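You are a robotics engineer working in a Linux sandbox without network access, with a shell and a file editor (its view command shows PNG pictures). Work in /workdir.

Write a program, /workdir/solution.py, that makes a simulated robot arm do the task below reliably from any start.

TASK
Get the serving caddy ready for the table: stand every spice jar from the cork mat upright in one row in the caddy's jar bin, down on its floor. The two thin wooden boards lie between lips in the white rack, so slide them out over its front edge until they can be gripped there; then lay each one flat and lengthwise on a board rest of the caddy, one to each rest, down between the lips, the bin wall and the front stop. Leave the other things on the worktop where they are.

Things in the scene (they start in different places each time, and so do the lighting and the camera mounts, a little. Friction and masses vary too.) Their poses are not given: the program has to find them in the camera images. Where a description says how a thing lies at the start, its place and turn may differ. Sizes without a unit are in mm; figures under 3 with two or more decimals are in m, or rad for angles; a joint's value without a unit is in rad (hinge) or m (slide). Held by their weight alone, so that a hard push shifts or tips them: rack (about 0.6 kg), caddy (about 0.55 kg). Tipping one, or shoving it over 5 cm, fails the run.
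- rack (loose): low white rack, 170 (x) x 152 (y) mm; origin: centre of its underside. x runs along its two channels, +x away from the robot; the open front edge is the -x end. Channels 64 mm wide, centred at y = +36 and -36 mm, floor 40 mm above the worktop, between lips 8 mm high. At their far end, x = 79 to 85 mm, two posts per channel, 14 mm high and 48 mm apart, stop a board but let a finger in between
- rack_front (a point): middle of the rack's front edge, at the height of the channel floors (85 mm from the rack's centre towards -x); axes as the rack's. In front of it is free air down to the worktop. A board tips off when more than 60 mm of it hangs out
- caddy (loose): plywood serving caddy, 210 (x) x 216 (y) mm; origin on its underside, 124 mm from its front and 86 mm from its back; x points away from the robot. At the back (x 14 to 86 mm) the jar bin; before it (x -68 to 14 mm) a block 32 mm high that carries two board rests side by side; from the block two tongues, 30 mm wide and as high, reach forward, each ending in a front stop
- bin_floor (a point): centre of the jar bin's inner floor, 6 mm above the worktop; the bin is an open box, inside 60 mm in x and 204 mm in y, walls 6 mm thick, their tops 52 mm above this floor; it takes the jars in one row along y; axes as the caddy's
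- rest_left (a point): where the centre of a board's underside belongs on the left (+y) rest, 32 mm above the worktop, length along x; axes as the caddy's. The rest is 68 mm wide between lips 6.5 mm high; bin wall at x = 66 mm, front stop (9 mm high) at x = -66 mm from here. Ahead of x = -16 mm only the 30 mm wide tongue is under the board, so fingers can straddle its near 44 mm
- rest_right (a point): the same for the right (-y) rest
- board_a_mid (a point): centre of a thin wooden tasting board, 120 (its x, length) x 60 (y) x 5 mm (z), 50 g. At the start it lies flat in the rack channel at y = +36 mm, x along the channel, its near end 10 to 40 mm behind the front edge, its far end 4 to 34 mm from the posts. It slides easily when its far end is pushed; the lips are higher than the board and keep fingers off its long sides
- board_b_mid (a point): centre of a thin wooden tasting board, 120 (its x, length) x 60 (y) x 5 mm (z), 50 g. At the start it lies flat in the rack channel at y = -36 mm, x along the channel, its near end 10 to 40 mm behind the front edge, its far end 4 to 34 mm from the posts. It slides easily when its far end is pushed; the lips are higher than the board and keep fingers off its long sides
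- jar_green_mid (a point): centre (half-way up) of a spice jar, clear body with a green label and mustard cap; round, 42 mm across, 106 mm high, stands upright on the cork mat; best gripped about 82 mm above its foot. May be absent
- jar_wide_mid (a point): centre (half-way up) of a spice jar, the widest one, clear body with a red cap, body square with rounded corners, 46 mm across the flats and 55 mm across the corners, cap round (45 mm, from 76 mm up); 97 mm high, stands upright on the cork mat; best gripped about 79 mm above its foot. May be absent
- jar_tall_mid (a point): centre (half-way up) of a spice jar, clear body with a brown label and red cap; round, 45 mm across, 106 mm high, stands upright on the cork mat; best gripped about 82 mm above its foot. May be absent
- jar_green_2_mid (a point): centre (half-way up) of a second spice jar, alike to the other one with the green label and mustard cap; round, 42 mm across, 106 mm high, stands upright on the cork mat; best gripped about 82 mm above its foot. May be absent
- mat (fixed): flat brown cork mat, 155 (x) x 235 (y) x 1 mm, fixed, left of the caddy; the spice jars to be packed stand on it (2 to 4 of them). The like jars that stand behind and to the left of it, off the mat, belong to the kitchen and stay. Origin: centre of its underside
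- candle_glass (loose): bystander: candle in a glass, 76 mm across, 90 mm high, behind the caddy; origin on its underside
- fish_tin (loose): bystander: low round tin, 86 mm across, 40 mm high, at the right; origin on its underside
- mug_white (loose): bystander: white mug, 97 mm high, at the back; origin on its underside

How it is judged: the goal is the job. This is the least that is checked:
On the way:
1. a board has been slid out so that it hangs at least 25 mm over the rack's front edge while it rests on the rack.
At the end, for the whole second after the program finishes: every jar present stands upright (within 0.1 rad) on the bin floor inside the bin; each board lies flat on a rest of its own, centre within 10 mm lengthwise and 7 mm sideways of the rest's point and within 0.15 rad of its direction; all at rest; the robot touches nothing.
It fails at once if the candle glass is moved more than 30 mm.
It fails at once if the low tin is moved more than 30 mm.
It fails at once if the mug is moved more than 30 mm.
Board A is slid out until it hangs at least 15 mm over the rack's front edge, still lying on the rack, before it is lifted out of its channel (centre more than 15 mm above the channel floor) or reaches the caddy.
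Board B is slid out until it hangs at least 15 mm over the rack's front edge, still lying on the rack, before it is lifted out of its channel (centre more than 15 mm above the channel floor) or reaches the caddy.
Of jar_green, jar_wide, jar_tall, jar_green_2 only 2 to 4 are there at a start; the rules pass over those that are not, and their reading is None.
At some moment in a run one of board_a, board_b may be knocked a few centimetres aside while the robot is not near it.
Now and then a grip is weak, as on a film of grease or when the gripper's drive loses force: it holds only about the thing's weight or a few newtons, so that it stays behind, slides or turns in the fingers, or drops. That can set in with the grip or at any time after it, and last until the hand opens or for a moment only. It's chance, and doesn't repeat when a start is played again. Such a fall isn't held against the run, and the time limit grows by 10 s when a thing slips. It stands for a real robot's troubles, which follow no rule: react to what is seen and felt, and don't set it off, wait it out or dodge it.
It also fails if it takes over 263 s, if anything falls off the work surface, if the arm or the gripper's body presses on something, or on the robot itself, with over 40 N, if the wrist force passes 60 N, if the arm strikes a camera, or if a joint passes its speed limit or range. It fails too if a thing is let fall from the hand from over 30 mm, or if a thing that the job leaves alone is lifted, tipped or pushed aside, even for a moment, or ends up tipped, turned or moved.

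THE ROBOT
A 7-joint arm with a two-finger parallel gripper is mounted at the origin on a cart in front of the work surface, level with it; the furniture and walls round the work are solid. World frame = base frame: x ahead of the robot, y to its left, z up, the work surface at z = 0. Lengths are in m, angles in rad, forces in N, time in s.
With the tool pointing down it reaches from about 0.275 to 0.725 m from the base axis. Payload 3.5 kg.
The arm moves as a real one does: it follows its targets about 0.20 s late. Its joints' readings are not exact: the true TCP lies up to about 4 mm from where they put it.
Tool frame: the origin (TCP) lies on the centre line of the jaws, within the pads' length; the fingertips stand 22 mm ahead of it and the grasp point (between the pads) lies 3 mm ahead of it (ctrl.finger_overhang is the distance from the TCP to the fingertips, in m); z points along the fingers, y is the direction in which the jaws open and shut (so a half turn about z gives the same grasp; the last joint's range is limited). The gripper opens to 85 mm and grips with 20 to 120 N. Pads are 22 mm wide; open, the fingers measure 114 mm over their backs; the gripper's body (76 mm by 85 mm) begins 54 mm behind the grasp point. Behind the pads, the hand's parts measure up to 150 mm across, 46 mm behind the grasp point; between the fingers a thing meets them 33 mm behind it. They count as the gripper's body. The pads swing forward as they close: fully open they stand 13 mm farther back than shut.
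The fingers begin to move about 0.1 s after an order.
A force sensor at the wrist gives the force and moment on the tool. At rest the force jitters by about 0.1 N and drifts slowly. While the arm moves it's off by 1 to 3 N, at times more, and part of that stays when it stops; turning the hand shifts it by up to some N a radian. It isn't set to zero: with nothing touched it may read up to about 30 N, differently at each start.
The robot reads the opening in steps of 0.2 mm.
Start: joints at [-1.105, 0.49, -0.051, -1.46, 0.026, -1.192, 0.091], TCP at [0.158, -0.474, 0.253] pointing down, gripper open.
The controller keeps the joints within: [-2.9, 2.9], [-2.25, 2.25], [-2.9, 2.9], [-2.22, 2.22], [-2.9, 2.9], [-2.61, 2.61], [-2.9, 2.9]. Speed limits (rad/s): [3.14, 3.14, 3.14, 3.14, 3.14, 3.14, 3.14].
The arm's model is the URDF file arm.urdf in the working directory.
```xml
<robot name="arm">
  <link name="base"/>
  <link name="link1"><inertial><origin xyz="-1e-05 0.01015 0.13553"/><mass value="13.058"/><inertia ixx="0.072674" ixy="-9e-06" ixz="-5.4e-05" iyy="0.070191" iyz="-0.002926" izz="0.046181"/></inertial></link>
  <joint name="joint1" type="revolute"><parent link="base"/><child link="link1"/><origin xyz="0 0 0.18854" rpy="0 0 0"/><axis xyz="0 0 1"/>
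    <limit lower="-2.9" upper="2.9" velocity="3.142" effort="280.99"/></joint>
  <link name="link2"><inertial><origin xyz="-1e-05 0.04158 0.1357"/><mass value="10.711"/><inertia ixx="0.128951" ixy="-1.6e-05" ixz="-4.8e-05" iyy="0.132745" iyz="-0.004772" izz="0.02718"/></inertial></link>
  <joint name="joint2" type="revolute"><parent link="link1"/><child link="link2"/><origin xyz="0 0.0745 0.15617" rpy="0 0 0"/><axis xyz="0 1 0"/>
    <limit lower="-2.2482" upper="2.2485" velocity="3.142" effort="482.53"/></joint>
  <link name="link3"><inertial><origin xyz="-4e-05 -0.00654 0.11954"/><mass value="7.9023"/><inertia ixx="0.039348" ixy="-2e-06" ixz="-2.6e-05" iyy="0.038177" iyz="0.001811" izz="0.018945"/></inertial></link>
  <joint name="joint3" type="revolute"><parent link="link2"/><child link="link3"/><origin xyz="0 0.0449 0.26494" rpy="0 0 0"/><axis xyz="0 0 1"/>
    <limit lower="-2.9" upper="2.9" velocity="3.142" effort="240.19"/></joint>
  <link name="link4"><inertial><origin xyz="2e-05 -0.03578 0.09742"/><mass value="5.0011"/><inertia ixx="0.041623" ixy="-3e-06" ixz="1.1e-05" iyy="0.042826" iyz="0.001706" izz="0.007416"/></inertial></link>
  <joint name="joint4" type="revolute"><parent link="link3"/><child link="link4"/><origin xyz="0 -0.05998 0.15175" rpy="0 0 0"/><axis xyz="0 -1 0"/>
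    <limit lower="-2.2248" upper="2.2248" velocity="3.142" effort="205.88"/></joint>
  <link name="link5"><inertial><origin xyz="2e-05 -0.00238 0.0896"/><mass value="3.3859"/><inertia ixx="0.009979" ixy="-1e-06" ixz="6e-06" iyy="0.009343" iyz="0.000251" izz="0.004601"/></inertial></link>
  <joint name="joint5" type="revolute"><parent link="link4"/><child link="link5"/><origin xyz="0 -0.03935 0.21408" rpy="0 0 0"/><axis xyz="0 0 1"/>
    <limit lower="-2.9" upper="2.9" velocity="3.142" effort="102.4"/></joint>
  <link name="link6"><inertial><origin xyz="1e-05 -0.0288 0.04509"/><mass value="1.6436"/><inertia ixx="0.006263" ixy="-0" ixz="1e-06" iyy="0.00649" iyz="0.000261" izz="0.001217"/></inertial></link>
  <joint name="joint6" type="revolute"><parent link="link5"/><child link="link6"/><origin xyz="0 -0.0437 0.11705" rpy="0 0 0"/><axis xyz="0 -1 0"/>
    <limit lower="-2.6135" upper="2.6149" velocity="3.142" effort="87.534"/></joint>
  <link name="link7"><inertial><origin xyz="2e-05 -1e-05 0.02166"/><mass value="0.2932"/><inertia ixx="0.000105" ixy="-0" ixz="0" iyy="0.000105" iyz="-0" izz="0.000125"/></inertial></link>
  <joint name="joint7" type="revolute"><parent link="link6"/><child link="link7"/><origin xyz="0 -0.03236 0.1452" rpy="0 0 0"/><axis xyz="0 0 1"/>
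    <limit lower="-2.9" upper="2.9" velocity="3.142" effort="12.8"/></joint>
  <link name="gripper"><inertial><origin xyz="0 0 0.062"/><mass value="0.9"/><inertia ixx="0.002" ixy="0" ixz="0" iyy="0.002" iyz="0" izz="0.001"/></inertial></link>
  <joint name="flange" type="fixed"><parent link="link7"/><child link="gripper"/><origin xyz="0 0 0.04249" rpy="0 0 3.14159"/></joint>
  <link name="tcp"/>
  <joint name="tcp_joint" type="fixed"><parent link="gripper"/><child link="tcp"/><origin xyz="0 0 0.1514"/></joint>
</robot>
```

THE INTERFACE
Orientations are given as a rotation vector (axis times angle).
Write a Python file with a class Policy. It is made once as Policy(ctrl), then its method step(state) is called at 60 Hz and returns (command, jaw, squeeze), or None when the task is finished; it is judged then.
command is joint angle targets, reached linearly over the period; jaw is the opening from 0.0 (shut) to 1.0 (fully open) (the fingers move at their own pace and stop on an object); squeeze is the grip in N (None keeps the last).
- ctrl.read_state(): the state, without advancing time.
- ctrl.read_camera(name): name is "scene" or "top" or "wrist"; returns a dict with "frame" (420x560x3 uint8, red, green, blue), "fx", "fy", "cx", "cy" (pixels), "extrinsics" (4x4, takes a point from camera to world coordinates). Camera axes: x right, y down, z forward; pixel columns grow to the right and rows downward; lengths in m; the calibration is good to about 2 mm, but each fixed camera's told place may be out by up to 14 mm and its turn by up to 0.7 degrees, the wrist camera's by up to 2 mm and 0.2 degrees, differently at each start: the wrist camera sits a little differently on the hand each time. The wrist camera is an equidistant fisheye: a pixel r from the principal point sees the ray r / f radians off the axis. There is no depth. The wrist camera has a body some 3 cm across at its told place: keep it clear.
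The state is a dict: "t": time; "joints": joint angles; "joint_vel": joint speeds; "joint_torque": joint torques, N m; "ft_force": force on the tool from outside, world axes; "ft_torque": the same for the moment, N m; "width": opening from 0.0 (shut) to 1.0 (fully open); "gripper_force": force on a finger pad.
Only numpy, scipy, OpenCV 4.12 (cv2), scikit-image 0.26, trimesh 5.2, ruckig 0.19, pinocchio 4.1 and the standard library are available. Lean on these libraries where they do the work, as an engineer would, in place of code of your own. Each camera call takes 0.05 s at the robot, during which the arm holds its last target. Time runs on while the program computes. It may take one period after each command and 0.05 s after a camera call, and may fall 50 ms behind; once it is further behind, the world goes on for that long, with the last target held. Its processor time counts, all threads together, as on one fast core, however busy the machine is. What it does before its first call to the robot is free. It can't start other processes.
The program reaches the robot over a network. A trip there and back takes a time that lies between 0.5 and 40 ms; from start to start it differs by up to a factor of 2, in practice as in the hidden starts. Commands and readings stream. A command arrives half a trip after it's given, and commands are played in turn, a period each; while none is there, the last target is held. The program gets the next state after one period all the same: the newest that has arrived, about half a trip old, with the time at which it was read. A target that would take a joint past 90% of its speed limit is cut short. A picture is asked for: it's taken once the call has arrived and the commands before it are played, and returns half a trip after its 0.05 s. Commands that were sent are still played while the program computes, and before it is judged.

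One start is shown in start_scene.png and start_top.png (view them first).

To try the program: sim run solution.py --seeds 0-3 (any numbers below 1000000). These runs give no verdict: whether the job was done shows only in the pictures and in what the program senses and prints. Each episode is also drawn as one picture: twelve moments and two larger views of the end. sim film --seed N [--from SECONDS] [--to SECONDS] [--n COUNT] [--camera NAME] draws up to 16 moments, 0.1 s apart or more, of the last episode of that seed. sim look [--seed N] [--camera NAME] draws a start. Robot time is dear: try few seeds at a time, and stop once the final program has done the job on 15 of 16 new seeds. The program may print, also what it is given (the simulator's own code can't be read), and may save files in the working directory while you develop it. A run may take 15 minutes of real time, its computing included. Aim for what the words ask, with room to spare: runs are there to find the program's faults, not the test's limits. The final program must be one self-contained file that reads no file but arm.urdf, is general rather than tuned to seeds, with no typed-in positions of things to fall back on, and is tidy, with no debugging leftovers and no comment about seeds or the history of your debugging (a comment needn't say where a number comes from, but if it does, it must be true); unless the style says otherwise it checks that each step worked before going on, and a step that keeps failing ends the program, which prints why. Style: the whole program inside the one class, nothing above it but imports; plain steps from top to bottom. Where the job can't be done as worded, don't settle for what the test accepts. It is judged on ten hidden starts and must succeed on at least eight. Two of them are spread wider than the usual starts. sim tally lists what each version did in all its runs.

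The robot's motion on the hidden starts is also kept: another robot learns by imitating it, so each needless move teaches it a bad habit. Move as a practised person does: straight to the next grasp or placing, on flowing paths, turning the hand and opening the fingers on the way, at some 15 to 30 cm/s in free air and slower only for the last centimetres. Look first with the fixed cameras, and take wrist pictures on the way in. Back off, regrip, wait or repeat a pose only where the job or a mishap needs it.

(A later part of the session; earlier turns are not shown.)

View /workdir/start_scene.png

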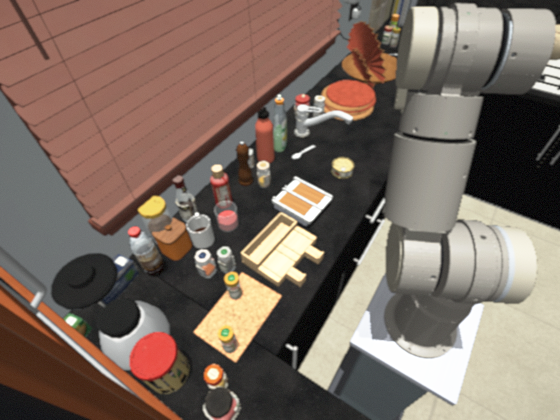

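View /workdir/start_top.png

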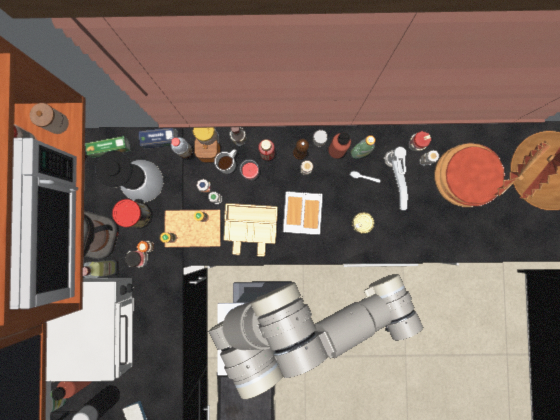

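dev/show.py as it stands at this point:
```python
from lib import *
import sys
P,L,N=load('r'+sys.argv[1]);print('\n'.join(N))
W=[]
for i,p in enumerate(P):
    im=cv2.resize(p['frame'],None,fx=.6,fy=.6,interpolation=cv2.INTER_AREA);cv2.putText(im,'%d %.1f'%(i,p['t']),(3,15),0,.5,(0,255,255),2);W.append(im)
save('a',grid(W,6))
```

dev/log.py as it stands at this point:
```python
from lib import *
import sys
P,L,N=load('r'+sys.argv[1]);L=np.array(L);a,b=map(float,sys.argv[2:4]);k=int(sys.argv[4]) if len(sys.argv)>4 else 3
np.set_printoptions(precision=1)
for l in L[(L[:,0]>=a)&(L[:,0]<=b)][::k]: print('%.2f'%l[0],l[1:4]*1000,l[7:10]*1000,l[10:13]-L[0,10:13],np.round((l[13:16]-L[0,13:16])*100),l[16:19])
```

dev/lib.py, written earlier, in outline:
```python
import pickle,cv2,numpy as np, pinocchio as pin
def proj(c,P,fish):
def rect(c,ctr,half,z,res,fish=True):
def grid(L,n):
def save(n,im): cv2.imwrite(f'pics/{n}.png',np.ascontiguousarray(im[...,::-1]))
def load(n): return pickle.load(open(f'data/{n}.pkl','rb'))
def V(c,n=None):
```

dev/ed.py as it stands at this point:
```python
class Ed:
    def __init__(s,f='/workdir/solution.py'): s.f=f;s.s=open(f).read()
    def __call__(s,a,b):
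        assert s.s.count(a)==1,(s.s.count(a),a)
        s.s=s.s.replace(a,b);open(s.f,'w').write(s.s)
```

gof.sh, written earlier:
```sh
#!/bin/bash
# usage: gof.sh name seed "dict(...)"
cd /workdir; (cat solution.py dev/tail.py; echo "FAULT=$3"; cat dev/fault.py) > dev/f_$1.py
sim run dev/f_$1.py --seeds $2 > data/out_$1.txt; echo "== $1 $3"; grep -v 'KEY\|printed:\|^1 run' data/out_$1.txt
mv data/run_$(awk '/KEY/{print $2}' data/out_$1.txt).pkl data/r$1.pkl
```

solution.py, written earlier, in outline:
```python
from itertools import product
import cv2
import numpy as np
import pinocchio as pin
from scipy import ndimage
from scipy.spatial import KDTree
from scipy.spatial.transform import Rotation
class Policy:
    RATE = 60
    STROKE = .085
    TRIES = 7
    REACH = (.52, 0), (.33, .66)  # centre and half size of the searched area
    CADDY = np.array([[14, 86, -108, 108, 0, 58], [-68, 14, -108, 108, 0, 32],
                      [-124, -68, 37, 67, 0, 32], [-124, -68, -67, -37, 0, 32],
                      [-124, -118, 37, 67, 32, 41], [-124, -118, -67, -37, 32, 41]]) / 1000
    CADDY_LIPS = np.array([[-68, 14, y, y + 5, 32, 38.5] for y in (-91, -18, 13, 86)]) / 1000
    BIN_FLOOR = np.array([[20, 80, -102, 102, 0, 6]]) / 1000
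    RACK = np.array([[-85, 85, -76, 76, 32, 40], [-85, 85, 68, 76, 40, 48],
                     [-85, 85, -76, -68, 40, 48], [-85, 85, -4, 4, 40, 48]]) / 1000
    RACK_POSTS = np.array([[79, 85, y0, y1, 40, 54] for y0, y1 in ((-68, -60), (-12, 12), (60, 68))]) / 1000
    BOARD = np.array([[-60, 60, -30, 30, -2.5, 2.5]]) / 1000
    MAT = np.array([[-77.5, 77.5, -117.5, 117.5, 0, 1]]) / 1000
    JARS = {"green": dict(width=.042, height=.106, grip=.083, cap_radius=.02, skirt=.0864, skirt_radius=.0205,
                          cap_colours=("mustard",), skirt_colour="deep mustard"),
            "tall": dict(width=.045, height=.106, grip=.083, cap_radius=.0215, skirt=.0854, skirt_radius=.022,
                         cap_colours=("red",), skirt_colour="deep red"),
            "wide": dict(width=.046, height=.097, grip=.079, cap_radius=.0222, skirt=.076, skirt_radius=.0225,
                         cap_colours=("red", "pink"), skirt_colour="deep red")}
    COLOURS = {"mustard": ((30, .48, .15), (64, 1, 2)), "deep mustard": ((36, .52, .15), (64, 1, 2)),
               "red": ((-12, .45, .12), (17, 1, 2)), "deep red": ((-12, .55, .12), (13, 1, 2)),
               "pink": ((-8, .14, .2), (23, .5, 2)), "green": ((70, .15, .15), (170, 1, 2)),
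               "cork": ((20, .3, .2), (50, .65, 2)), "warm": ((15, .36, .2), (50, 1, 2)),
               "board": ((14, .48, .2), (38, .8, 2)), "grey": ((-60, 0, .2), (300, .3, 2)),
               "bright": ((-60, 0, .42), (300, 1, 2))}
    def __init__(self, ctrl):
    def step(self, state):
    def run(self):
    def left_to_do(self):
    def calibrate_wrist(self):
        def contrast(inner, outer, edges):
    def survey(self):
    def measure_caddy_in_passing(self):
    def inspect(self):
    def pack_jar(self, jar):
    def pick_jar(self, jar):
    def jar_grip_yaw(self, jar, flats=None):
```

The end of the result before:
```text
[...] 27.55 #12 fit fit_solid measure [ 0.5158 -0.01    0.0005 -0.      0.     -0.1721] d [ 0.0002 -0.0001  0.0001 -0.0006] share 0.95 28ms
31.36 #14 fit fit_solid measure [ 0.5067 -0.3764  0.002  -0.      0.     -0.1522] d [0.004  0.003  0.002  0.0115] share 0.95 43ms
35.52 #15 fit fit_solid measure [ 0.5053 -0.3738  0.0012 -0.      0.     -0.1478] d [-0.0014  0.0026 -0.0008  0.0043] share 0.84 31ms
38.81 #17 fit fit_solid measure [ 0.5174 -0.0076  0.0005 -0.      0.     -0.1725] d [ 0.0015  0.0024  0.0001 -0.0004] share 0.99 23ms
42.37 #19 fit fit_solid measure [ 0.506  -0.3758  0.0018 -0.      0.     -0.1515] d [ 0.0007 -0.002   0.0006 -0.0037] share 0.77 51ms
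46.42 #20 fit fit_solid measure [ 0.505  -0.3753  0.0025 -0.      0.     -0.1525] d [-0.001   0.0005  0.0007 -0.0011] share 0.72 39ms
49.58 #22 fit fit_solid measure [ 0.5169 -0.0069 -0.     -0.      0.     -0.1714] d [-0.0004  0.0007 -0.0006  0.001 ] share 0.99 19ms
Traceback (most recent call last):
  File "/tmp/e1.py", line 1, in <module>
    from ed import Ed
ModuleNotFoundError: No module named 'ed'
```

```bash
cd /workdir/dev && cp /tmp/e1.py e1.py && python e1.py; rm e1.py; cd ..; 
dev/gof.sh A 7 "dict(only='jar',after=1.0,ticks=20)" &
dev/gof.sh B 8 "dict(only='jar',topple=(-1.2,.75))" &
dev/gof.sh C 10 "dict(only='board',after=1.1,ticks=20)" &
dev/gof.sh D 11 "dict(only='board',after=.8,ticks=4,by=.0015)" & wait
```

```text
== B dict(only='jar',topple=(-1.2,.75))
seed 8: stopped at 11.42 s: the force at the wrist passed 60 N (11.42 s, 0.67 s of it while the program computed)
  peaks (forces smoothed over 0.04 s; joint_speed as a share of its limit): {'wrist_N': 60.76, 'joint_speed': 0.53}
    8.8 s, green jar: toppled
    11.4 s, green jar: the hand bumped into something
seed 8 drawn, picture: /workdir/pics/film_34_8.png
== D dict(only='board',after=.8,ticks=4,by=.0015)
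seed 11: ran (14.63 s, 0.25 s of it while the program computed)
  peaks (forces smoothed over 0.04 s; joint_speed as a share of its limit): {'wrist_N': 20.06, 'joint_speed': 0.58}
    9.5 s, first board: the grip went weak
    The caddy is ready.
seed 11 drawn, picture: /workdir/pics/film_32_11.png
== C dict(only='board',after=1.1,ticks=20)
seed 10: ran (19.48 s, 0.47 s of it while the program computed)
  peaks (forces smoothed over 0.04 s; joint_speed as a share of its limit): {'wrist_N': 19.48, 'joint_speed': 0.45}
    10.0 s, first board: the grip went weak
    10.4 s, first board: it left the fingers
    The caddy is ready.
seed 10 drawn, picture: /workdir/pics/film_33_10.png
== A dict(only='jar',after=1.0,ticks=20)
seed 7: ran (13.57 s, 2.33 s of it while the program computed)
  peaks (forces smoothed over 0.04 s; joint_speed as a share of its limit): {'wrist_N': 7.9, 'joint_speed': 0.5}
    5.8 s, green jar: the grip went weak
    6.2 s, green jar: it left the fingers
    8.6 s, green jar: the fingers find no room beside it
    9.4 s, green jar: the fingers find no room beside it
    10.3 s, green jar: the fingers find no room beside it
    11.2 s, green jar: the fingers find no room beside it
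    12.0 s, green jar: the fingers find no room beside it
    Stopped: the green jar failed 7 times; last: the fingers find no room beside it
seed 7 drawn, picture: /workdir/pics/film_35_7.png
```

```bash
cd /workdir; python dev/show.py A | cut -c1-190 | tail -32; cp pics/a.png pics/aA.png; python dev/show.py B | cut -c1-190| tail -22; python dev/log.py B 10.6 11.5 3
```

View /workdir/pics/film_34_8.png

View /workdir/pics/aA.png

```text
0.00 #-1 fit calibrate_wrist run [-0.0002  0.0014  0.0006  0.      0.      0.    ] d [-0.0002  0.0014  0.0006  0.    ] share 1.00 7ms
0.00 #0 fit fit_solid <genexpr> [ 0.5082 -0.0945 -0.      0.     -0.      0.1367] d [ 0.0002  0.0015 -0.      0.0167] share 1.00 16ms
0.00 #0 fit fit_solid <genexpr> [ 0.5072 -0.3599  0.     -0.     -0.     -0.1066] d [-0.0008  0.0001  0.      0.0134] share 1.00 11ms
2.36 #1 fit fit_solid measure [ 0.4968 -0.0927 -0.0009  0.     -0.      0.1371] d [-0.0115  0.0017 -0.0009  0.0004] share 0.97 23ms
2.36 #1 in_bin False [-0.0589  0.3304 -0.0051]
3.58 #2 fit fit_jar see_jar [ 0.4527  0.1891  0.0007 -0.     -0.      0.    ] d [ 0.0001 -0.0026  0.0007  0.    ] share 0.91 10ms
4.65 #2 grip green jar 0.0407 [ 0.     -0.     -0.0871 -0.     -0.     -0.    ]
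5.67 #2 FAULT [ 0.4607  0.1636  0.2072  0.0003  0.0006 -1.4286]
5.78 #2 BRAKE
6.05 #3 fit fit_jar see_load [ 0.      0.     -0.0871  0.      0.      0.    ] d [0. 0. 0. 0.] share 0.00 63ms
6.05 #3 fit fit_jar see_load [ 0.      0.     -0.0871  0.      0.      0.    ] d [0. 0. 0. 0.] share 0.00 4ms
6.18 #3 BRAKE
6.35 #4 fit fit_lying_jar spot_jar [ 0.3765  0.0047  0.0214 -0.     -0.     -2.3405] d [-0.0019  0.0031  0.0004 -2.3405] share 0.97 458ms
8.56 #5 fit fit_lying_jar spot_jar [ 0.3774  0.0069  0.0219 -0.      0.     -2.344 ] d [ 0.0015  0.0012  0.0009 -2.344 ] share 0.95 365ms
8.56 #5 BRAKE
8.99 #6 fit fit_lying_jar spot_jar [ 0.3774  0.0068  0.022   0.      0.     -2.3471] d [ 0.0016  0.0021  0.001  -2.3471] share 0.90 323ms
9.41 #7 fit fit_lying_jar spot_jar [ 0.3774  0.0068  0.0219 -0.      0.     -2.3444] d [ 0.0022  0.0011  0.0009 -2.3444] share 0.93 311ms
9.41 #7 BRAKE
9.83 #8 fit fit_lying_jar spot_jar [ 0.3772  0.0067  0.0219 -0.      0.     -2.3449] d [ 0.0017  0.0009  0.0009 -2.3449] share 0.93 315ms
10.28 #9 fit fit_lying_jar spot_jar [ 0.3773  0.0068  0.022  -0.      0.     -2.344 ] d [ 0.0015  0.0011  0.001  -2.344 ] share 0.93 346ms
10.28 #9 BRAKE
10.72 #10 fit fit_lying_jar spot_jar [ 0.3773  0.0068  0.0219 -0.      0.     -2.3445] d [ 0.0016  0.0012  0.0009 -2.3445] share 0.93 359ms
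11.17 #11 fit fit_lying_jar spot_jar [ 0.3772  0.0068  0.0219 -0.      0.     -2.3478] d [ 0.0015  0.0011  0.0009 -2.3478] share 0.90 310ms
11.17 #11 BRAKE
11.57 #12 fit fit_lying_jar spot_jar [ 0.3773  0.0068  0.022  -0.      0.     -2.3457] d [ 0.0017  0.0011  0.001  -2.3457] share 0.95 295ms
11.98 #13 fit fit_lying_jar spot_jar [ 0.3773  0.0068  0.022  -0.      0.     -2.3477] d [ 0.0013  0.0015  0.001  -2.3477] share 0.93 350ms
11.98 #13 BRAKE
0.00 #-1 fit calibrate_wrist run [-0.0007  0.0017  0.0005 -0.      0.     -0.    ] d [-0.0007  0.0017  0.0005 -0.    ] share 1.00 3ms
0.00 #0 fit fit_solid <genexpr> [ 0.5053 -0.0567  0.      0.     -0.     -0.0571] d [-0.0027 -0.0007  0.      0.0029] share 0.98 20ms
0.00 #0 fit fit_solid <genexpr> [ 0.5776 -0.3409  0.     -0.     -0.      0.1154] d [ 0.0056 -0.0009  0.     -0.0046] share 1.00 15ms
2.48 #1 fit fit_solid measure [ 0.5037 -0.0484 -0.0005  0.      0.     -0.0462] d [-0.0016  0.0083 -0.0005  0.0109] share 0.91 22ms
2.48 #1 in_bin False [-0.0886  0.2842 -0.0055]
3.55 #2 fit fit_jar see_jar [ 0.4745  0.1941 -0.0004 -0.     -0.      0.    ] d [ 0.0001 -0.0022 -0.0004  0.    ] share 0.96 7ms
4.62 #2 grip green jar 0.0407 [ 0.0001 -0.     -0.0871 -0.     -0.      0.    ]
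8.77 #2 BRAKE
8.77 #3 fit fit_lying_jar spot_jar [ 0.487   0.1625  0.0208  0.     -0.     -1.177 ] d [-0.0003 -0.0002 -0.0002 -1.177 ] share 0.86 390ms
9.33 #4 fit fit_lying_jar spot_jar [0.4883 0.1649 0.021  0.     0.     0.0045] d [ 0.0009  0.0027 -0.      0.0045] share 0.57 369ms
11.36 #4 BRAKE
10.61 [475.4 165.3  97.6] [476.6 168.8 112. ] [1.  2.1 0.9] [-3. 19. -1.] [72.  0. 72.]
10.66 [475.3 165.   96.3] [476.2 167.9 108. ] [0.  1.9 0.7] [-5. 20. -1.] [72.  0. 72.]
10.71 [475.3 164.9  94.8] [475.9 167.  104.5] [ 0.5 -0.   0.3] [-6. 21. -2.] [72.  0. 72.]
10.76 [475.3 164.9  92.2] [475.6 166.3 101.7] [ 0.1 -0.3 -0.9] [-6. 22. -2.] [72.  0. 72.]
10.81 [475.3 164.9  88.3] [475.6 165.9  99.4] [ 0.1 -0.1 -0.2] [-7. 23. -1.] [72.  0. 72.]
10.86 [475.3 164.9  83.5] [475.7 165.8  97.3] [-0.3  0.3 -0.1] [-8. 23. -1.] [72.  0. 72.]
10.91 [475.3 164.9  78.5] [475.9 166.1  94.7] [-0.6 -0.3 -0.2] [-7. 23. -1.] [72.  0. 72.]
10.96 [475.3 164.9  73.5] [476.1 166.4  91.5] [-0.9  0.8  0.4] [-5. 23. -2.] [72.  0. 72.]
11.01 [475.3 164.9  68.5] [476.3 166.   87.6] [ 1.   1.1 -0.2] [-5. 22. -3.] [72.  0. 72.]
11.06 [475.3 164.9  63.5] [476.3 165.2  83.2] [ 0.8  0.3 -1.6] [-10.  22.  -1.] [72.  0. 72.]
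11.11 [475.3 164.9  58.5] [476.1 164.7  78.5] [ 0.3  0.  -0.5] [-9. 22. -1.] [72.  0. 72.]
11.16 [475.3 164.9  53.5] [475.8 164.6  73.6] [ 0.3  1.1 -0.8] [-7. 22. -2.] [72.  0. 72.]
11.21 [475.3 164.9  48.5] [475.6 164.7  68.6] [-1.   0.2  0. ] [-7. 23. -2.] [72.  0. 72.]
11.26 [475.3 164.9  43.5] [475.6 164.8  63.7] [0.9 0.9 0.6] [-6. 23. -2.] [72.  0. 72.]
11.31 [475.3 164.9  38.5] [475.5 164.9  58.8] [0.1 0.8 1.1] [-8. 25. -3.] [72.  0. 72.]
11.36 [475.7 165.1  54.6] [475.7 165.1  54.1] [-6.3  1.2 65.7] [349. 117.  -1.] [72.  36.8 72. ]
```

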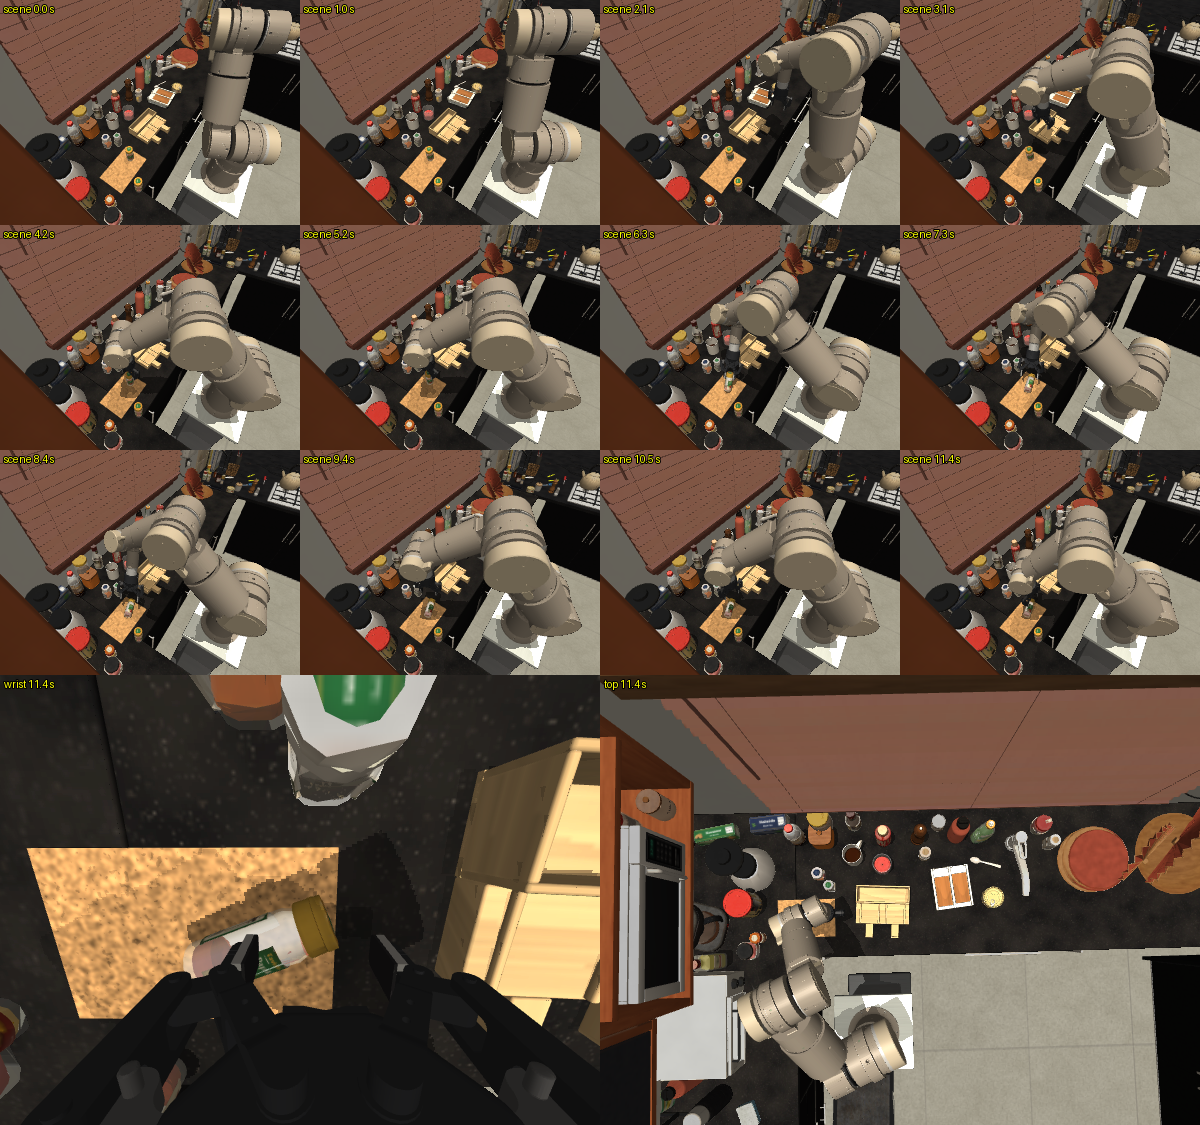

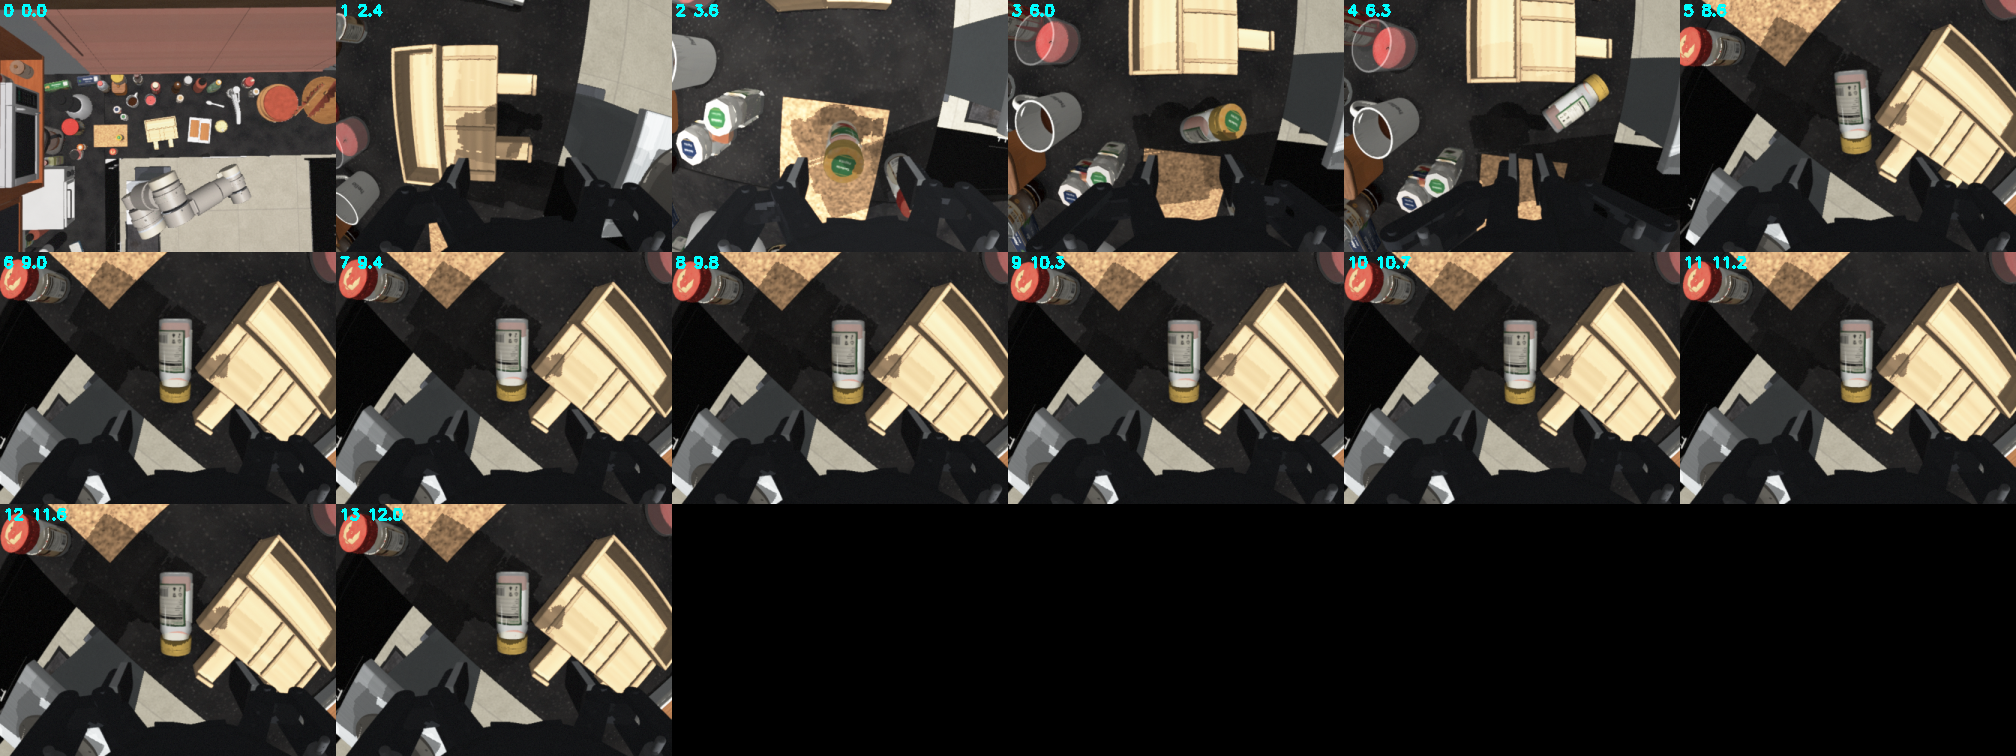

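```bash
cd /workdir; cat dev/t6.py | head -40; cat > dev/t7.py <<'EOF'
from lib import *
P,L,N=load('rB')
save('a',np.hstack([cv2.resize(P[i]['frame'],None,fx=1.6,fy=1.6) for i in (3,4)]))
EOF
python dev/t7.py
```

View /workdir/pics/a.png

```text
from lib import *
from vis2 import Policy
import re,time
p=Policy.__new__(Policy);p.ctrl=type('c',(),{'finger_overhang':.022})
J={'green':dict(height=.106,cap_radius=.0197,skirt=.09,skirt_radius=.0205,cap_colours=('mustard',)),'tall':dict(height=.106,cap_radius=.0213,skirt=.09,skirt_radius=.022,cap_colours=('red',)),'wide':dict(height=.097,cap_radius=.022,skirt=.077,skirt_radius=.0225,cap_colours=('red','pink'))}
items=[]
for s in (1,2,3,4,5,6,7):
    P,L,N=load(f'r{s}');L=np.array(L)
    for l in N:
        m=re.search(r'#(\d+) cap (\w+)',l)
        if m and int(m[1])%4==2:
            i=int(m[1]);v=V(P[i]);g=L[np.searchsorted(L[:,0],P[i]['t']+1.1),7:9]
            c=[xy for k,xy in p.find_caps(v,g,(.05,.05)) if k==m[2]]
            if not c: print('none',s,i);continue
            items.append((s,i,m[2],v,c[0],g,P))
def ev(k,j):
    o=[]
    for s,i,kk,v,c,g,P in items:
        if kk==k:
            q,sh=p.fit_jar(v,p.around(np.r_[c,0,0,0,0],x=(.008,.002),y=(.008,.002)),j,[.01,.01,.002,0,0,0]);o.append(np.where(p.dbg[1],np.minimum(abs(p.dbg[2]),1.5),1.5).mean())
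    return round(float(np.mean(o)),3)

J['green']['skirt']=.0864;J['tall']['skirt']=.0854;J['wide']['skirt']=.076
J['green']['cap_radius']=.02;J['tall']['cap_radius']=.0215;J['wide']['cap_radius']=.0222
for k in []:
  for key in ('cap_radius','skirt_radius'): print(k,key,[(z,ev(k,{**J[k],key:J[k][key]+z/1000})) for z in (-.8,-.4,0,.4,.8)])
out=[]
for s,i,k,v,c,g,P in items:
    t=time.process_time()
    q,sh=p.fit_jar(v,p.around(np.r_[c,0,0,0,0],x=(.008,.002),y=(.008,.002)),J[k],[.01,.01,.002,0,0,0])
    print(s,i,k,((q[:2]-g)*1000).round(1),round(q[2]*1000,1),round(sh,2),round(time.process_time()-t,3),end=' | ')
    for n in (1,2):
        if i+n>=len(P): continue
        w=V(P[i+n]);h=p.pose_of(w['hand']);H=w['hand'];w['extrinsics']=np.linalg.inv(H)@w['extrinsics'];w['hand']=np.eye(4)
        d=.082 if k=='wide' else .086
        G=p.around(np.array([0,0,-d-.014,0,0,0]),z=(.02,.002),x=(.004,.002),pitch=(.12,.04));G[:,0]-=d*np.sin(G[:,4])
        q,sh=p.fit_jar(w,G,J[k],[.01,.002,.01,0,.1,0]);print((q[:3]*1000+(0,0,d*1000)).round(1),round(np.degrees(q[4]),1),round(sh,2),end=' | ')
        if n==2 and s in (2,4,7,6): out.append(draw(w,p.dbg)[440:,400:860])
    print()
save('a',grid(out,4))
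```

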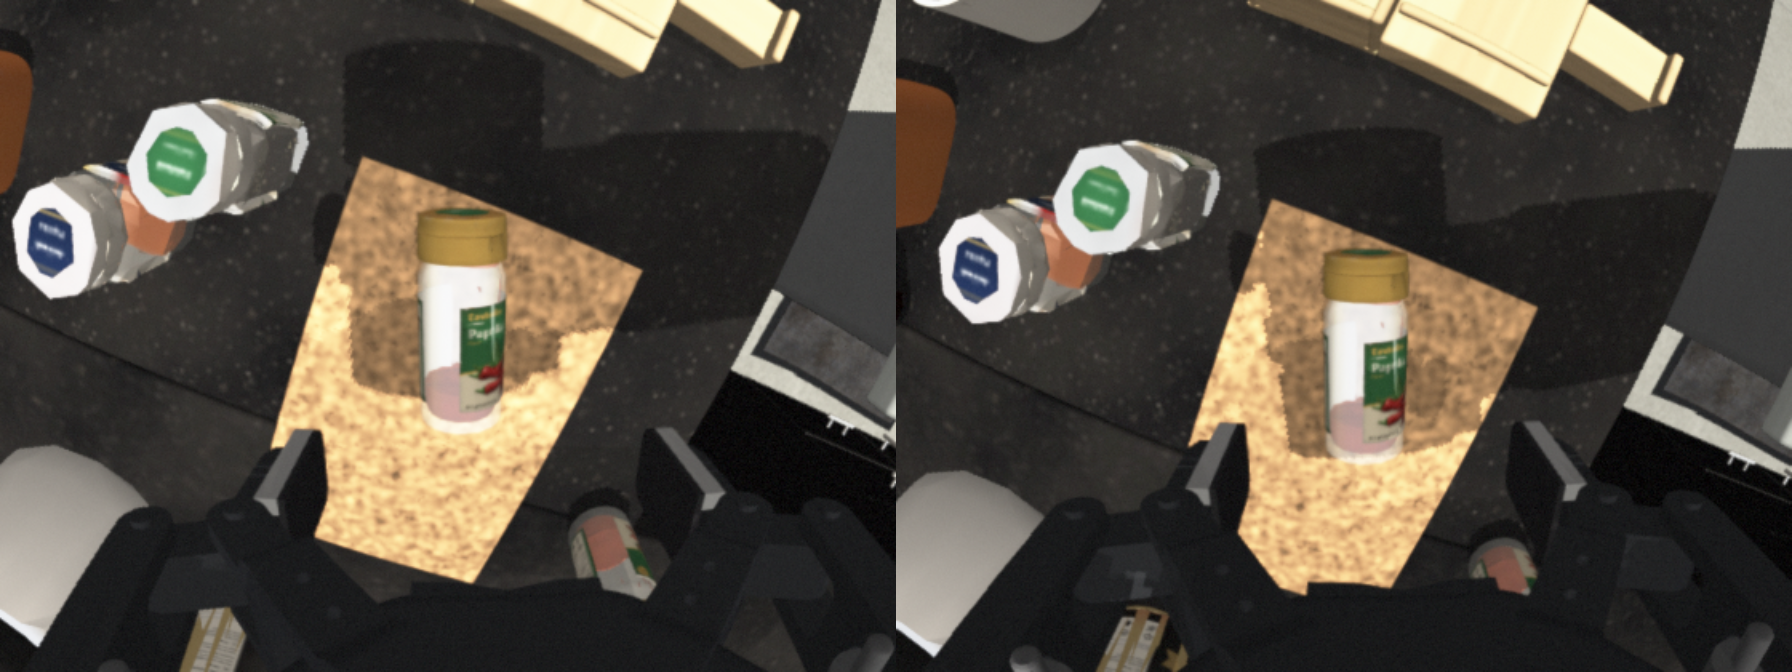

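```bash
cd /workdir/dev && cat > e.py <<'EOF'
from ed import Ed
R=Ed()
R('''        def contrast(inner, outer, _):
            return self.any_edge(inner, outer)

        return self.fit(view, guesses, shape, contrast, [.01, .01, .002, 0, 0, .1])''','''        def contrast(inner, outer, _):
            colour = self.colours(inner)
            return self.any_edge(inner, outer) * np.maximum(1 - colour("cork"), colour(jar["skirt_colour"]))

        return self.fit(view, guesses, shape, contrast, [.01, .01, .002, 0, 0, .1])''')
R('''            guesses = self.around(guess, x=(.012, .003), y=(.012, .003), yaw=(np.pi, .07))
            fits.append(self.fit_lying_jar(view, guesses, jar))
        pose, share = max(fits, key=lambda fit: fit[1], default=(None, 0))
        if share > .55:
            jar.update(pose=pose, lying=True)
        return share > .55
''','''            for turned in self.around(guess, yaw=(2.1, 2.1)):
                guesses = self.around(turned, x=(.008, .004), y=(.008, .004), yaw=(1.05, .07))
                fits.append(self.fit_lying_jar(view, guesses, jar))
        pose, share = max(fits, key=lambda fit: fit[1], default=(None, 0))
        if share > .65:
            jar.update(pose=pose, lying=True)
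        return share > .65
''')
R('''            if np.linalg.norm((self.here() - self.goal())[:3]) < tolerance:
                return
''','''            if np.linalg.norm((self.here() - self.goal())[:3]) < tolerance:
                return
''')
EOF
python e.py; cd ..; cat > dev/t7.py <<'EOF'
from lib import *
import sys,time;sys.path.insert(0,'/workdir')
from solution import Policy
from scipy.spatial import KDTree
p=Policy.__new__(Policy);p.ctrl=type('c',(),{'finger_overhang':.022})
p.caddy=np.array([2.,0,0,0,0,0]);p.rack=p.caddy;p.boards=[];p.clutter=KDTree([[3,3]])
f=p.fit_lying_jar
def g(*a):
    r=f(*a);print('   ',r[0],round(r[1],2));return r
p.fit_lying_jar=g
for n,I in (('rB',(3,4)),('rA',(4,5,6))):
  P,L,N=load(n)
  for i in I:
    j=dict(p.JARS['green'],kind='green',pose=np.zeros(6),lost=True,lying=False,done=False);p.jars=[j]
    t=time.time();print(n,i,p.spot_jar(V(P[i]),j),j['pose'],time.time()-t)
EOF
python dev/t7.py
```

```text
    [ 0.4872  0.1626  0.0208 -0.     -0.     -1.171 ] 0.85
    [ 0.4873  0.1618  0.0211  0.     -0.      2.0361] 0.42
    [ 0.487   0.1625  0.0208 -0.     -0.     -1.1766] 0.87
rB 3 True [ 0.487   0.1625  0.0208 -0.     -0.     -1.1766] 0.2840769290924072
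    [ 0.4872  0.1624  0.0208 -0.     -0.     -1.1645] 0.82
    [ 0.4871  0.162   0.021  -0.     -0.      2.4651] 0.31
    [ 0.4869  0.1623  0.0207  0.     -0.     -1.1716] 0.85
rB 4 True [ 0.4869  0.1623  0.0207  0.     -0.     -1.1716] 0.26148509979248047
    [ 0.3766  0.0035  0.021   0.     -0.      0.9817] 0.42
    [ 0.3901  0.0011  0.021  -0.      0.      1.7248] 0.45
    [ 0.3764  0.0047  0.0214 -0.     -0.     -2.3409] 0.96
rA 4 True [ 0.3764  0.0047  0.0214 -0.     -0.     -2.3409] 0.2823808193206787
    [ 0.3749  0.0136  0.0209 -0.      0.     -1.0424] 0.49
    [ 0.377   0.0062  0.0209  0.     -0.      0.9554] 0.48
    [ 0.3774  0.0069  0.022  -0.      0.     -2.3444] 0.95
rA 5 True [ 0.3774  0.0069  0.022  -0.      0.     -2.3444] 0.2777881622314453
    [ 0.3811  0.0062  0.0209 -0.      0.     -0.8385] 0.45
    [0.3754 0.0139 0.021  0.     0.     3.1451] 0.26
    [ 0.3774  0.0068  0.0219  0.      0.     -2.3475] 0.92
rA 6 True [ 0.3774  0.0068  0.0219  0.      0.     -2.3475] 0.2793912887573242
```

```bash
cd /workdir/dev && cat > e.py <<'EOF'
from ed import Ed
R=Ed()
s=R.s
a=s.index('    def stand_up(self, jar):');b=s.index('    # ------------------------------------------------------------------ the fingers')
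R(s[a:b],'''    def stand_up(self, jar):
        """Lays a fallen jar on a free part of the mat, grips it there at a slant and turns it upright."""
        def hand_at(pose, height=0., pitch=0.):
            return self.on(pose + (0, 0, height, 0, side * pitch, (1 - side) * np.pi / 2), 0, 0, .003)

        def room_to_grip(station):
            grasp = self.on(jar["pose"], station, 0, .002)
            sides = np.outer((-1, 1), self.gap / 2 + np.array([0, .006, .012])).flat
            tips = self.apply(self.frame(grasp), list(product((-.012, 0, .012), sides, [-.012])))
            return min(.002, self.headroom(hand_at(grasp), self.gap, jar), *(tips[:, 2] - self.ground(tips, jar)))

        def room_to_turn(spot):
            under = self.apply(self.frame(spot), np.mgrid[-.1:.05:.01, -.05:.051:.01, 0:1].reshape(3, -1).T)
            leaning = (hand_at(spot, .003), hand_at(spot, .003, np.pi / 4), hand_at(spot, .06, -np.pi / 4))
            return min(.01, *(self.headroom(hand, .06, jar) for hand in leaning)) - self.ground(under, jar).max()

        seen = jar["pose"]
        side = 1 if abs(self.wrap(seen[5] - np.arctan2(seen[1], seen[0]))) < 2 else -1
        yield from self.rise(.165)
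        self.gap = jar["width"] + .02
        yield from self.move(hand_at(self.on(seen, -.02, 0, 0), .14))
        yield from self.settle(.005)
        jar["lost"] = not self.spot_jar(self.look("wrist"), jar)
        if jar["lost"] or not jar["lying"] or self.length(self.within(seen, jar["pose"])) > .025:
            raise RuntimeError("it does not lie where it was seen")

        jar["lost"] = True
        station = max((-.013, -.025, -.04, -.055, -.07, 0), key=room_to_grip)
        spots = self.around(self.mat + (0, 0, jar["width"] / 2 + .003, 0, 0, 0), x=(.09, .03), y=(.12, .03))
        spots[:, 5] = np.arctan2(spots[:, 1], spots[:, 0]) + np.pi / 2
        spots = sorted(spots, key=lambda spot: self.apart(spot, self.on(self.mat, -.04, 0, 0)))
        spot = next((spot for spot in spots if room_to_turn(spot) > .005), None)
        if room_to_grip(station) < 0 or spot is None:
            raise RuntimeError("the hand finds no room to stand it up")
        grasp = self.on(jar["pose"], station, 0, .002)
        yield from self.move(hand_at(grasp, .05), blend=.005)
        yield from self.move(hand_at(grasp), speed=.06, limit=8)
        yield from self.settle(.003)
        yield from self.grip(jar, jar["width"], 40, watched=False)

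        yield from self.rise(.165)
        yield from self.move(hand_at(self.on(spot, station + .013, 0, 0), .14), blend=.01)
        yield from self.set_down(hand_at(self.on(spot, station + .013, 0, 0)), .006)
        yield from self.release(.01)
        jar["pose"] = self.on(spot, .013, 0, 0)
        yield from self.move(hand_at(spot, .004), blend=.002)
        yield from self.move(hand_at(spot, .004, np.pi / 4), speed=.15)
        yield from self.settle(.002)
        yield from self.grip(jar, jar["width"], 40, watched=False)

        standing = jar["height"] - .023 - jar["width"] / 2 - .002
        yield from self.move(hand_at(spot, standing + .03, np.pi / 4), blend=.04)
        yield from self.move(hand_at(spot, standing + .03, -np.pi / 4), speed=.2)
        yield from self.set_down(hand_at(spot, standing, -np.pi / 4), .01)
        yield from self.release(.02)
        jar.update(pose=np.r_[spot[:2], .001, 0, 0, 0], lying=False, lost=False)
        yield from self.move(self.on(self.goal(), 0, 0, .07), speed=.15, blend=.015)
        yield from self.move(hand_at(spot, .17), blend=.03)

''')
EOF
python e.py; cd ..
dev/gof.sh A 7 "dict(only='jar',after=1.0,ticks=20)" &
dev/gof.sh B 8 "dict(only='jar',topple=(-1.2,.75))" &
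python dev/show.py C | cut -c1-170|tail -32; wait
```

View /workdir/pics/a.png

```text
5.46 #2 touch True 0.0012 0.003
7.88 #3 fit fit_solid measure [ 0.5248 -0.4067 -0.0005 -0.      0.     -0.125 ] d [-0.001   0.0013  0.      0.0059] share 0.72 19ms
7.88 #3 fit fit_solid measure [ 0.5248 -0.4067 -0.0005 -0.      0.     -0.125 ] d [-0.001   0.0013  0.      0.0059] share 0.72 35ms
7.88 #3 fit fit_board see_board [ 0.4615 -0.3643  0.0425  0.0036 -0.0207 -0.1346] d [ 0.0004 -0.0011  0.0005 -0.0036] share 0.99 63ms
7.88 #3 fit fit_board see_board [ 0.4617 -0.3643  0.042   0.     -0.     -0.1341] d [ 0.0002  0.     -0.      0.0005] share 0.96 2ms
8.81 #3 grip first board 0.0585 [ 0.0398  0.     -0.0083  0.      0.     -0.    ]
9.18 #4 fit fit_board see_load [ 0.0394  0.0003 -0.0089  0.0008 -0.015   0.0005] d [-0.0004  0.0003 -0.0006  0.0005] share 0.92 63ms
9.91 #4 FAULT [ 0.4251 -0.2818  0.077  -0.0003 -0.0001 -0.0655]
10.03 #4 BRAKE
10.29 #5 fit fit_board see_load [ 0.0425  0.      0.0046  0.     -0.0914  0.0008] d [0.0027 0.     0.0128 0.0008] share 0.22 47ms
10.43 #5 BRAKE
11.38 #6 fit fit_board spot_board [ 0.4663 -0.2162  0.      0.0145  0.0061 -0.0159] d [ 0.0013 -0.     -0.0025 -0.0159] share 0.99 143ms
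11.38 #6 fit fit_board spot_board [ 0.4663 -0.2163 -0.0002  0.0194  0.0133 -0.0178] d [ 0.0001 -0.0001 -0.0002 -0.0018] share 1.00 7ms
11.38 #6 fit fit_board spot_board [ 0.4664 -0.2156  0.0025  0.     -0.     -0.0146] d [ 0.0001  0.0006 -0.      0.0032] share 1.00 7ms
11.38 #6 fit fit_board spot_board [ 0.4663 -0.2161  0.0006  0.0154 -0.0029 -0.0145] d [-0.0011 -0.0031 -0.0214 -0.0145] share 1.00 127ms
11.38 #6 fit fit_board spot_board [ 0.4663 -0.2163 -0.0001  0.0194  0.0127 -0.0177] d [ 0.0001 -0.0002 -0.0008 -0.0032] share 1.00 11ms
11.38 #6 fit fit_board spot_board [ 0.4664 -0.2156  0.0025  0.     -0.     -0.0146] d [ 0.0001  0.0006 -0.      0.0031] share 1.00 8ms
11.38 #6 fit fit_board spot_board [ 0.4668 -0.2157  0.0024  0.0271 -0.0071 -0.0131] d [-0.003  -0.006  -0.0396 -0.0131] share 0.99 123ms
11.38 #6 fit fit_board spot_board [ 0.4664 -0.2163 -0.0001  0.0201  0.0133 -0.0178] d [-0.0004 -0.0006 -0.0026 -0.0046] share 1.00 11ms
11.38 #6 fit fit_board spot_board [ 0.4664 -0.2156  0.0025  0.     -0.     -0.0146] d [ 0.0001  0.0006 -0.      0.0031] share 1.00 7ms
11.38 #6 on_rest False [-0.0811 -0.1351  0.003  -0.     -0.     -0.1605]
12.29 #7 fit fit_board see_board [ 0.4664 -0.2159  0.0007  0.0061  0.0022 -0.0165] d [ 0.     -0.0003 -0.0018 -0.0019] share 1.00 51ms
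12.29 #7 fit fit_board see_board [ 0.4665 -0.2157  0.0025  0.     -0.     -0.0156] d [ 0.      0.0002 -0.      0.0009] share 1.00 3ms
13.52 #7 touch True 0.0009 0.005
14.22 #7 grip first board 0.0578 [ 0.04   -0.     -0.0159 -0.     -0.     -0.    ]
14.82 #8 fit fit_board see_load [ 0.0405  0.0001 -0.0177  0.0012  0.0106 -0.0084] d [ 0.0005  0.0001 -0.0018 -0.0084] share 0.88 47ms
15.97 #9 fit fit_board see_load [ 0.0405  0.0001 -0.0176  0.0011  0.0106 -0.0077] d [ 0.0005  0.0001 -0.0017 -0.0077] share 0.88 47ms
15.97 #9 fit fit_solid measure [ 0.5279 -0.0684 -0.0001  0.      0.      0.1456] d [ 0.0009  0.0018  0.0003 -0.0003] share 1.00 21ms
16.77 #9 touch True 0.0004 0.003
17.32 #10 fit fit_board see_board [ 0.4691 -0.0246  0.0332  0.0035  0.0048  0.1367] d [ 0.0001 -0.0001 -0.0012 -0.0089] share 0.98 15ms
17.32 #10 fit fit_board see_board [ 0.469  -0.0246  0.0344  0.     -0.      0.1365] d [-0.0001  0.     -0.     -0.0002] share 0.97 7ms
17.32 #10 on_rest True [-0.052   0.0519  0.0345 -0.     -0.     -0.0091]
== A dict(only='jar',after=1.0,ticks=20)
seed 7: ran (28.84 s, 0.51 s of it while the program computed)
  peaks (forces smoothed over 0.04 s; joint_speed as a share of its limit): {'wrist_N': 11.75, 'joint_speed': 0.54}
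    5.7 s, green jar: the grip went weak
    6.1 s, green jar: it left the fingers
    The caddy is ready.
seed 7 drawn, picture: /workdir/pics/film_36_7.png
== B dict(only='jar',topple=(-1.2,.75))
seed 8: ran (32.78 s, 0.48 s of it while the program computed)
  peaks (forces smoothed over 0.04 s; joint_speed as a share of its limit): {'wrist_N': 11.72, 'joint_speed': 0.53}
    8.8 s, green jar: toppled
    The caddy is ready.
seed 8 drawn, picture: /workdir/pics/film_37_8.png
```

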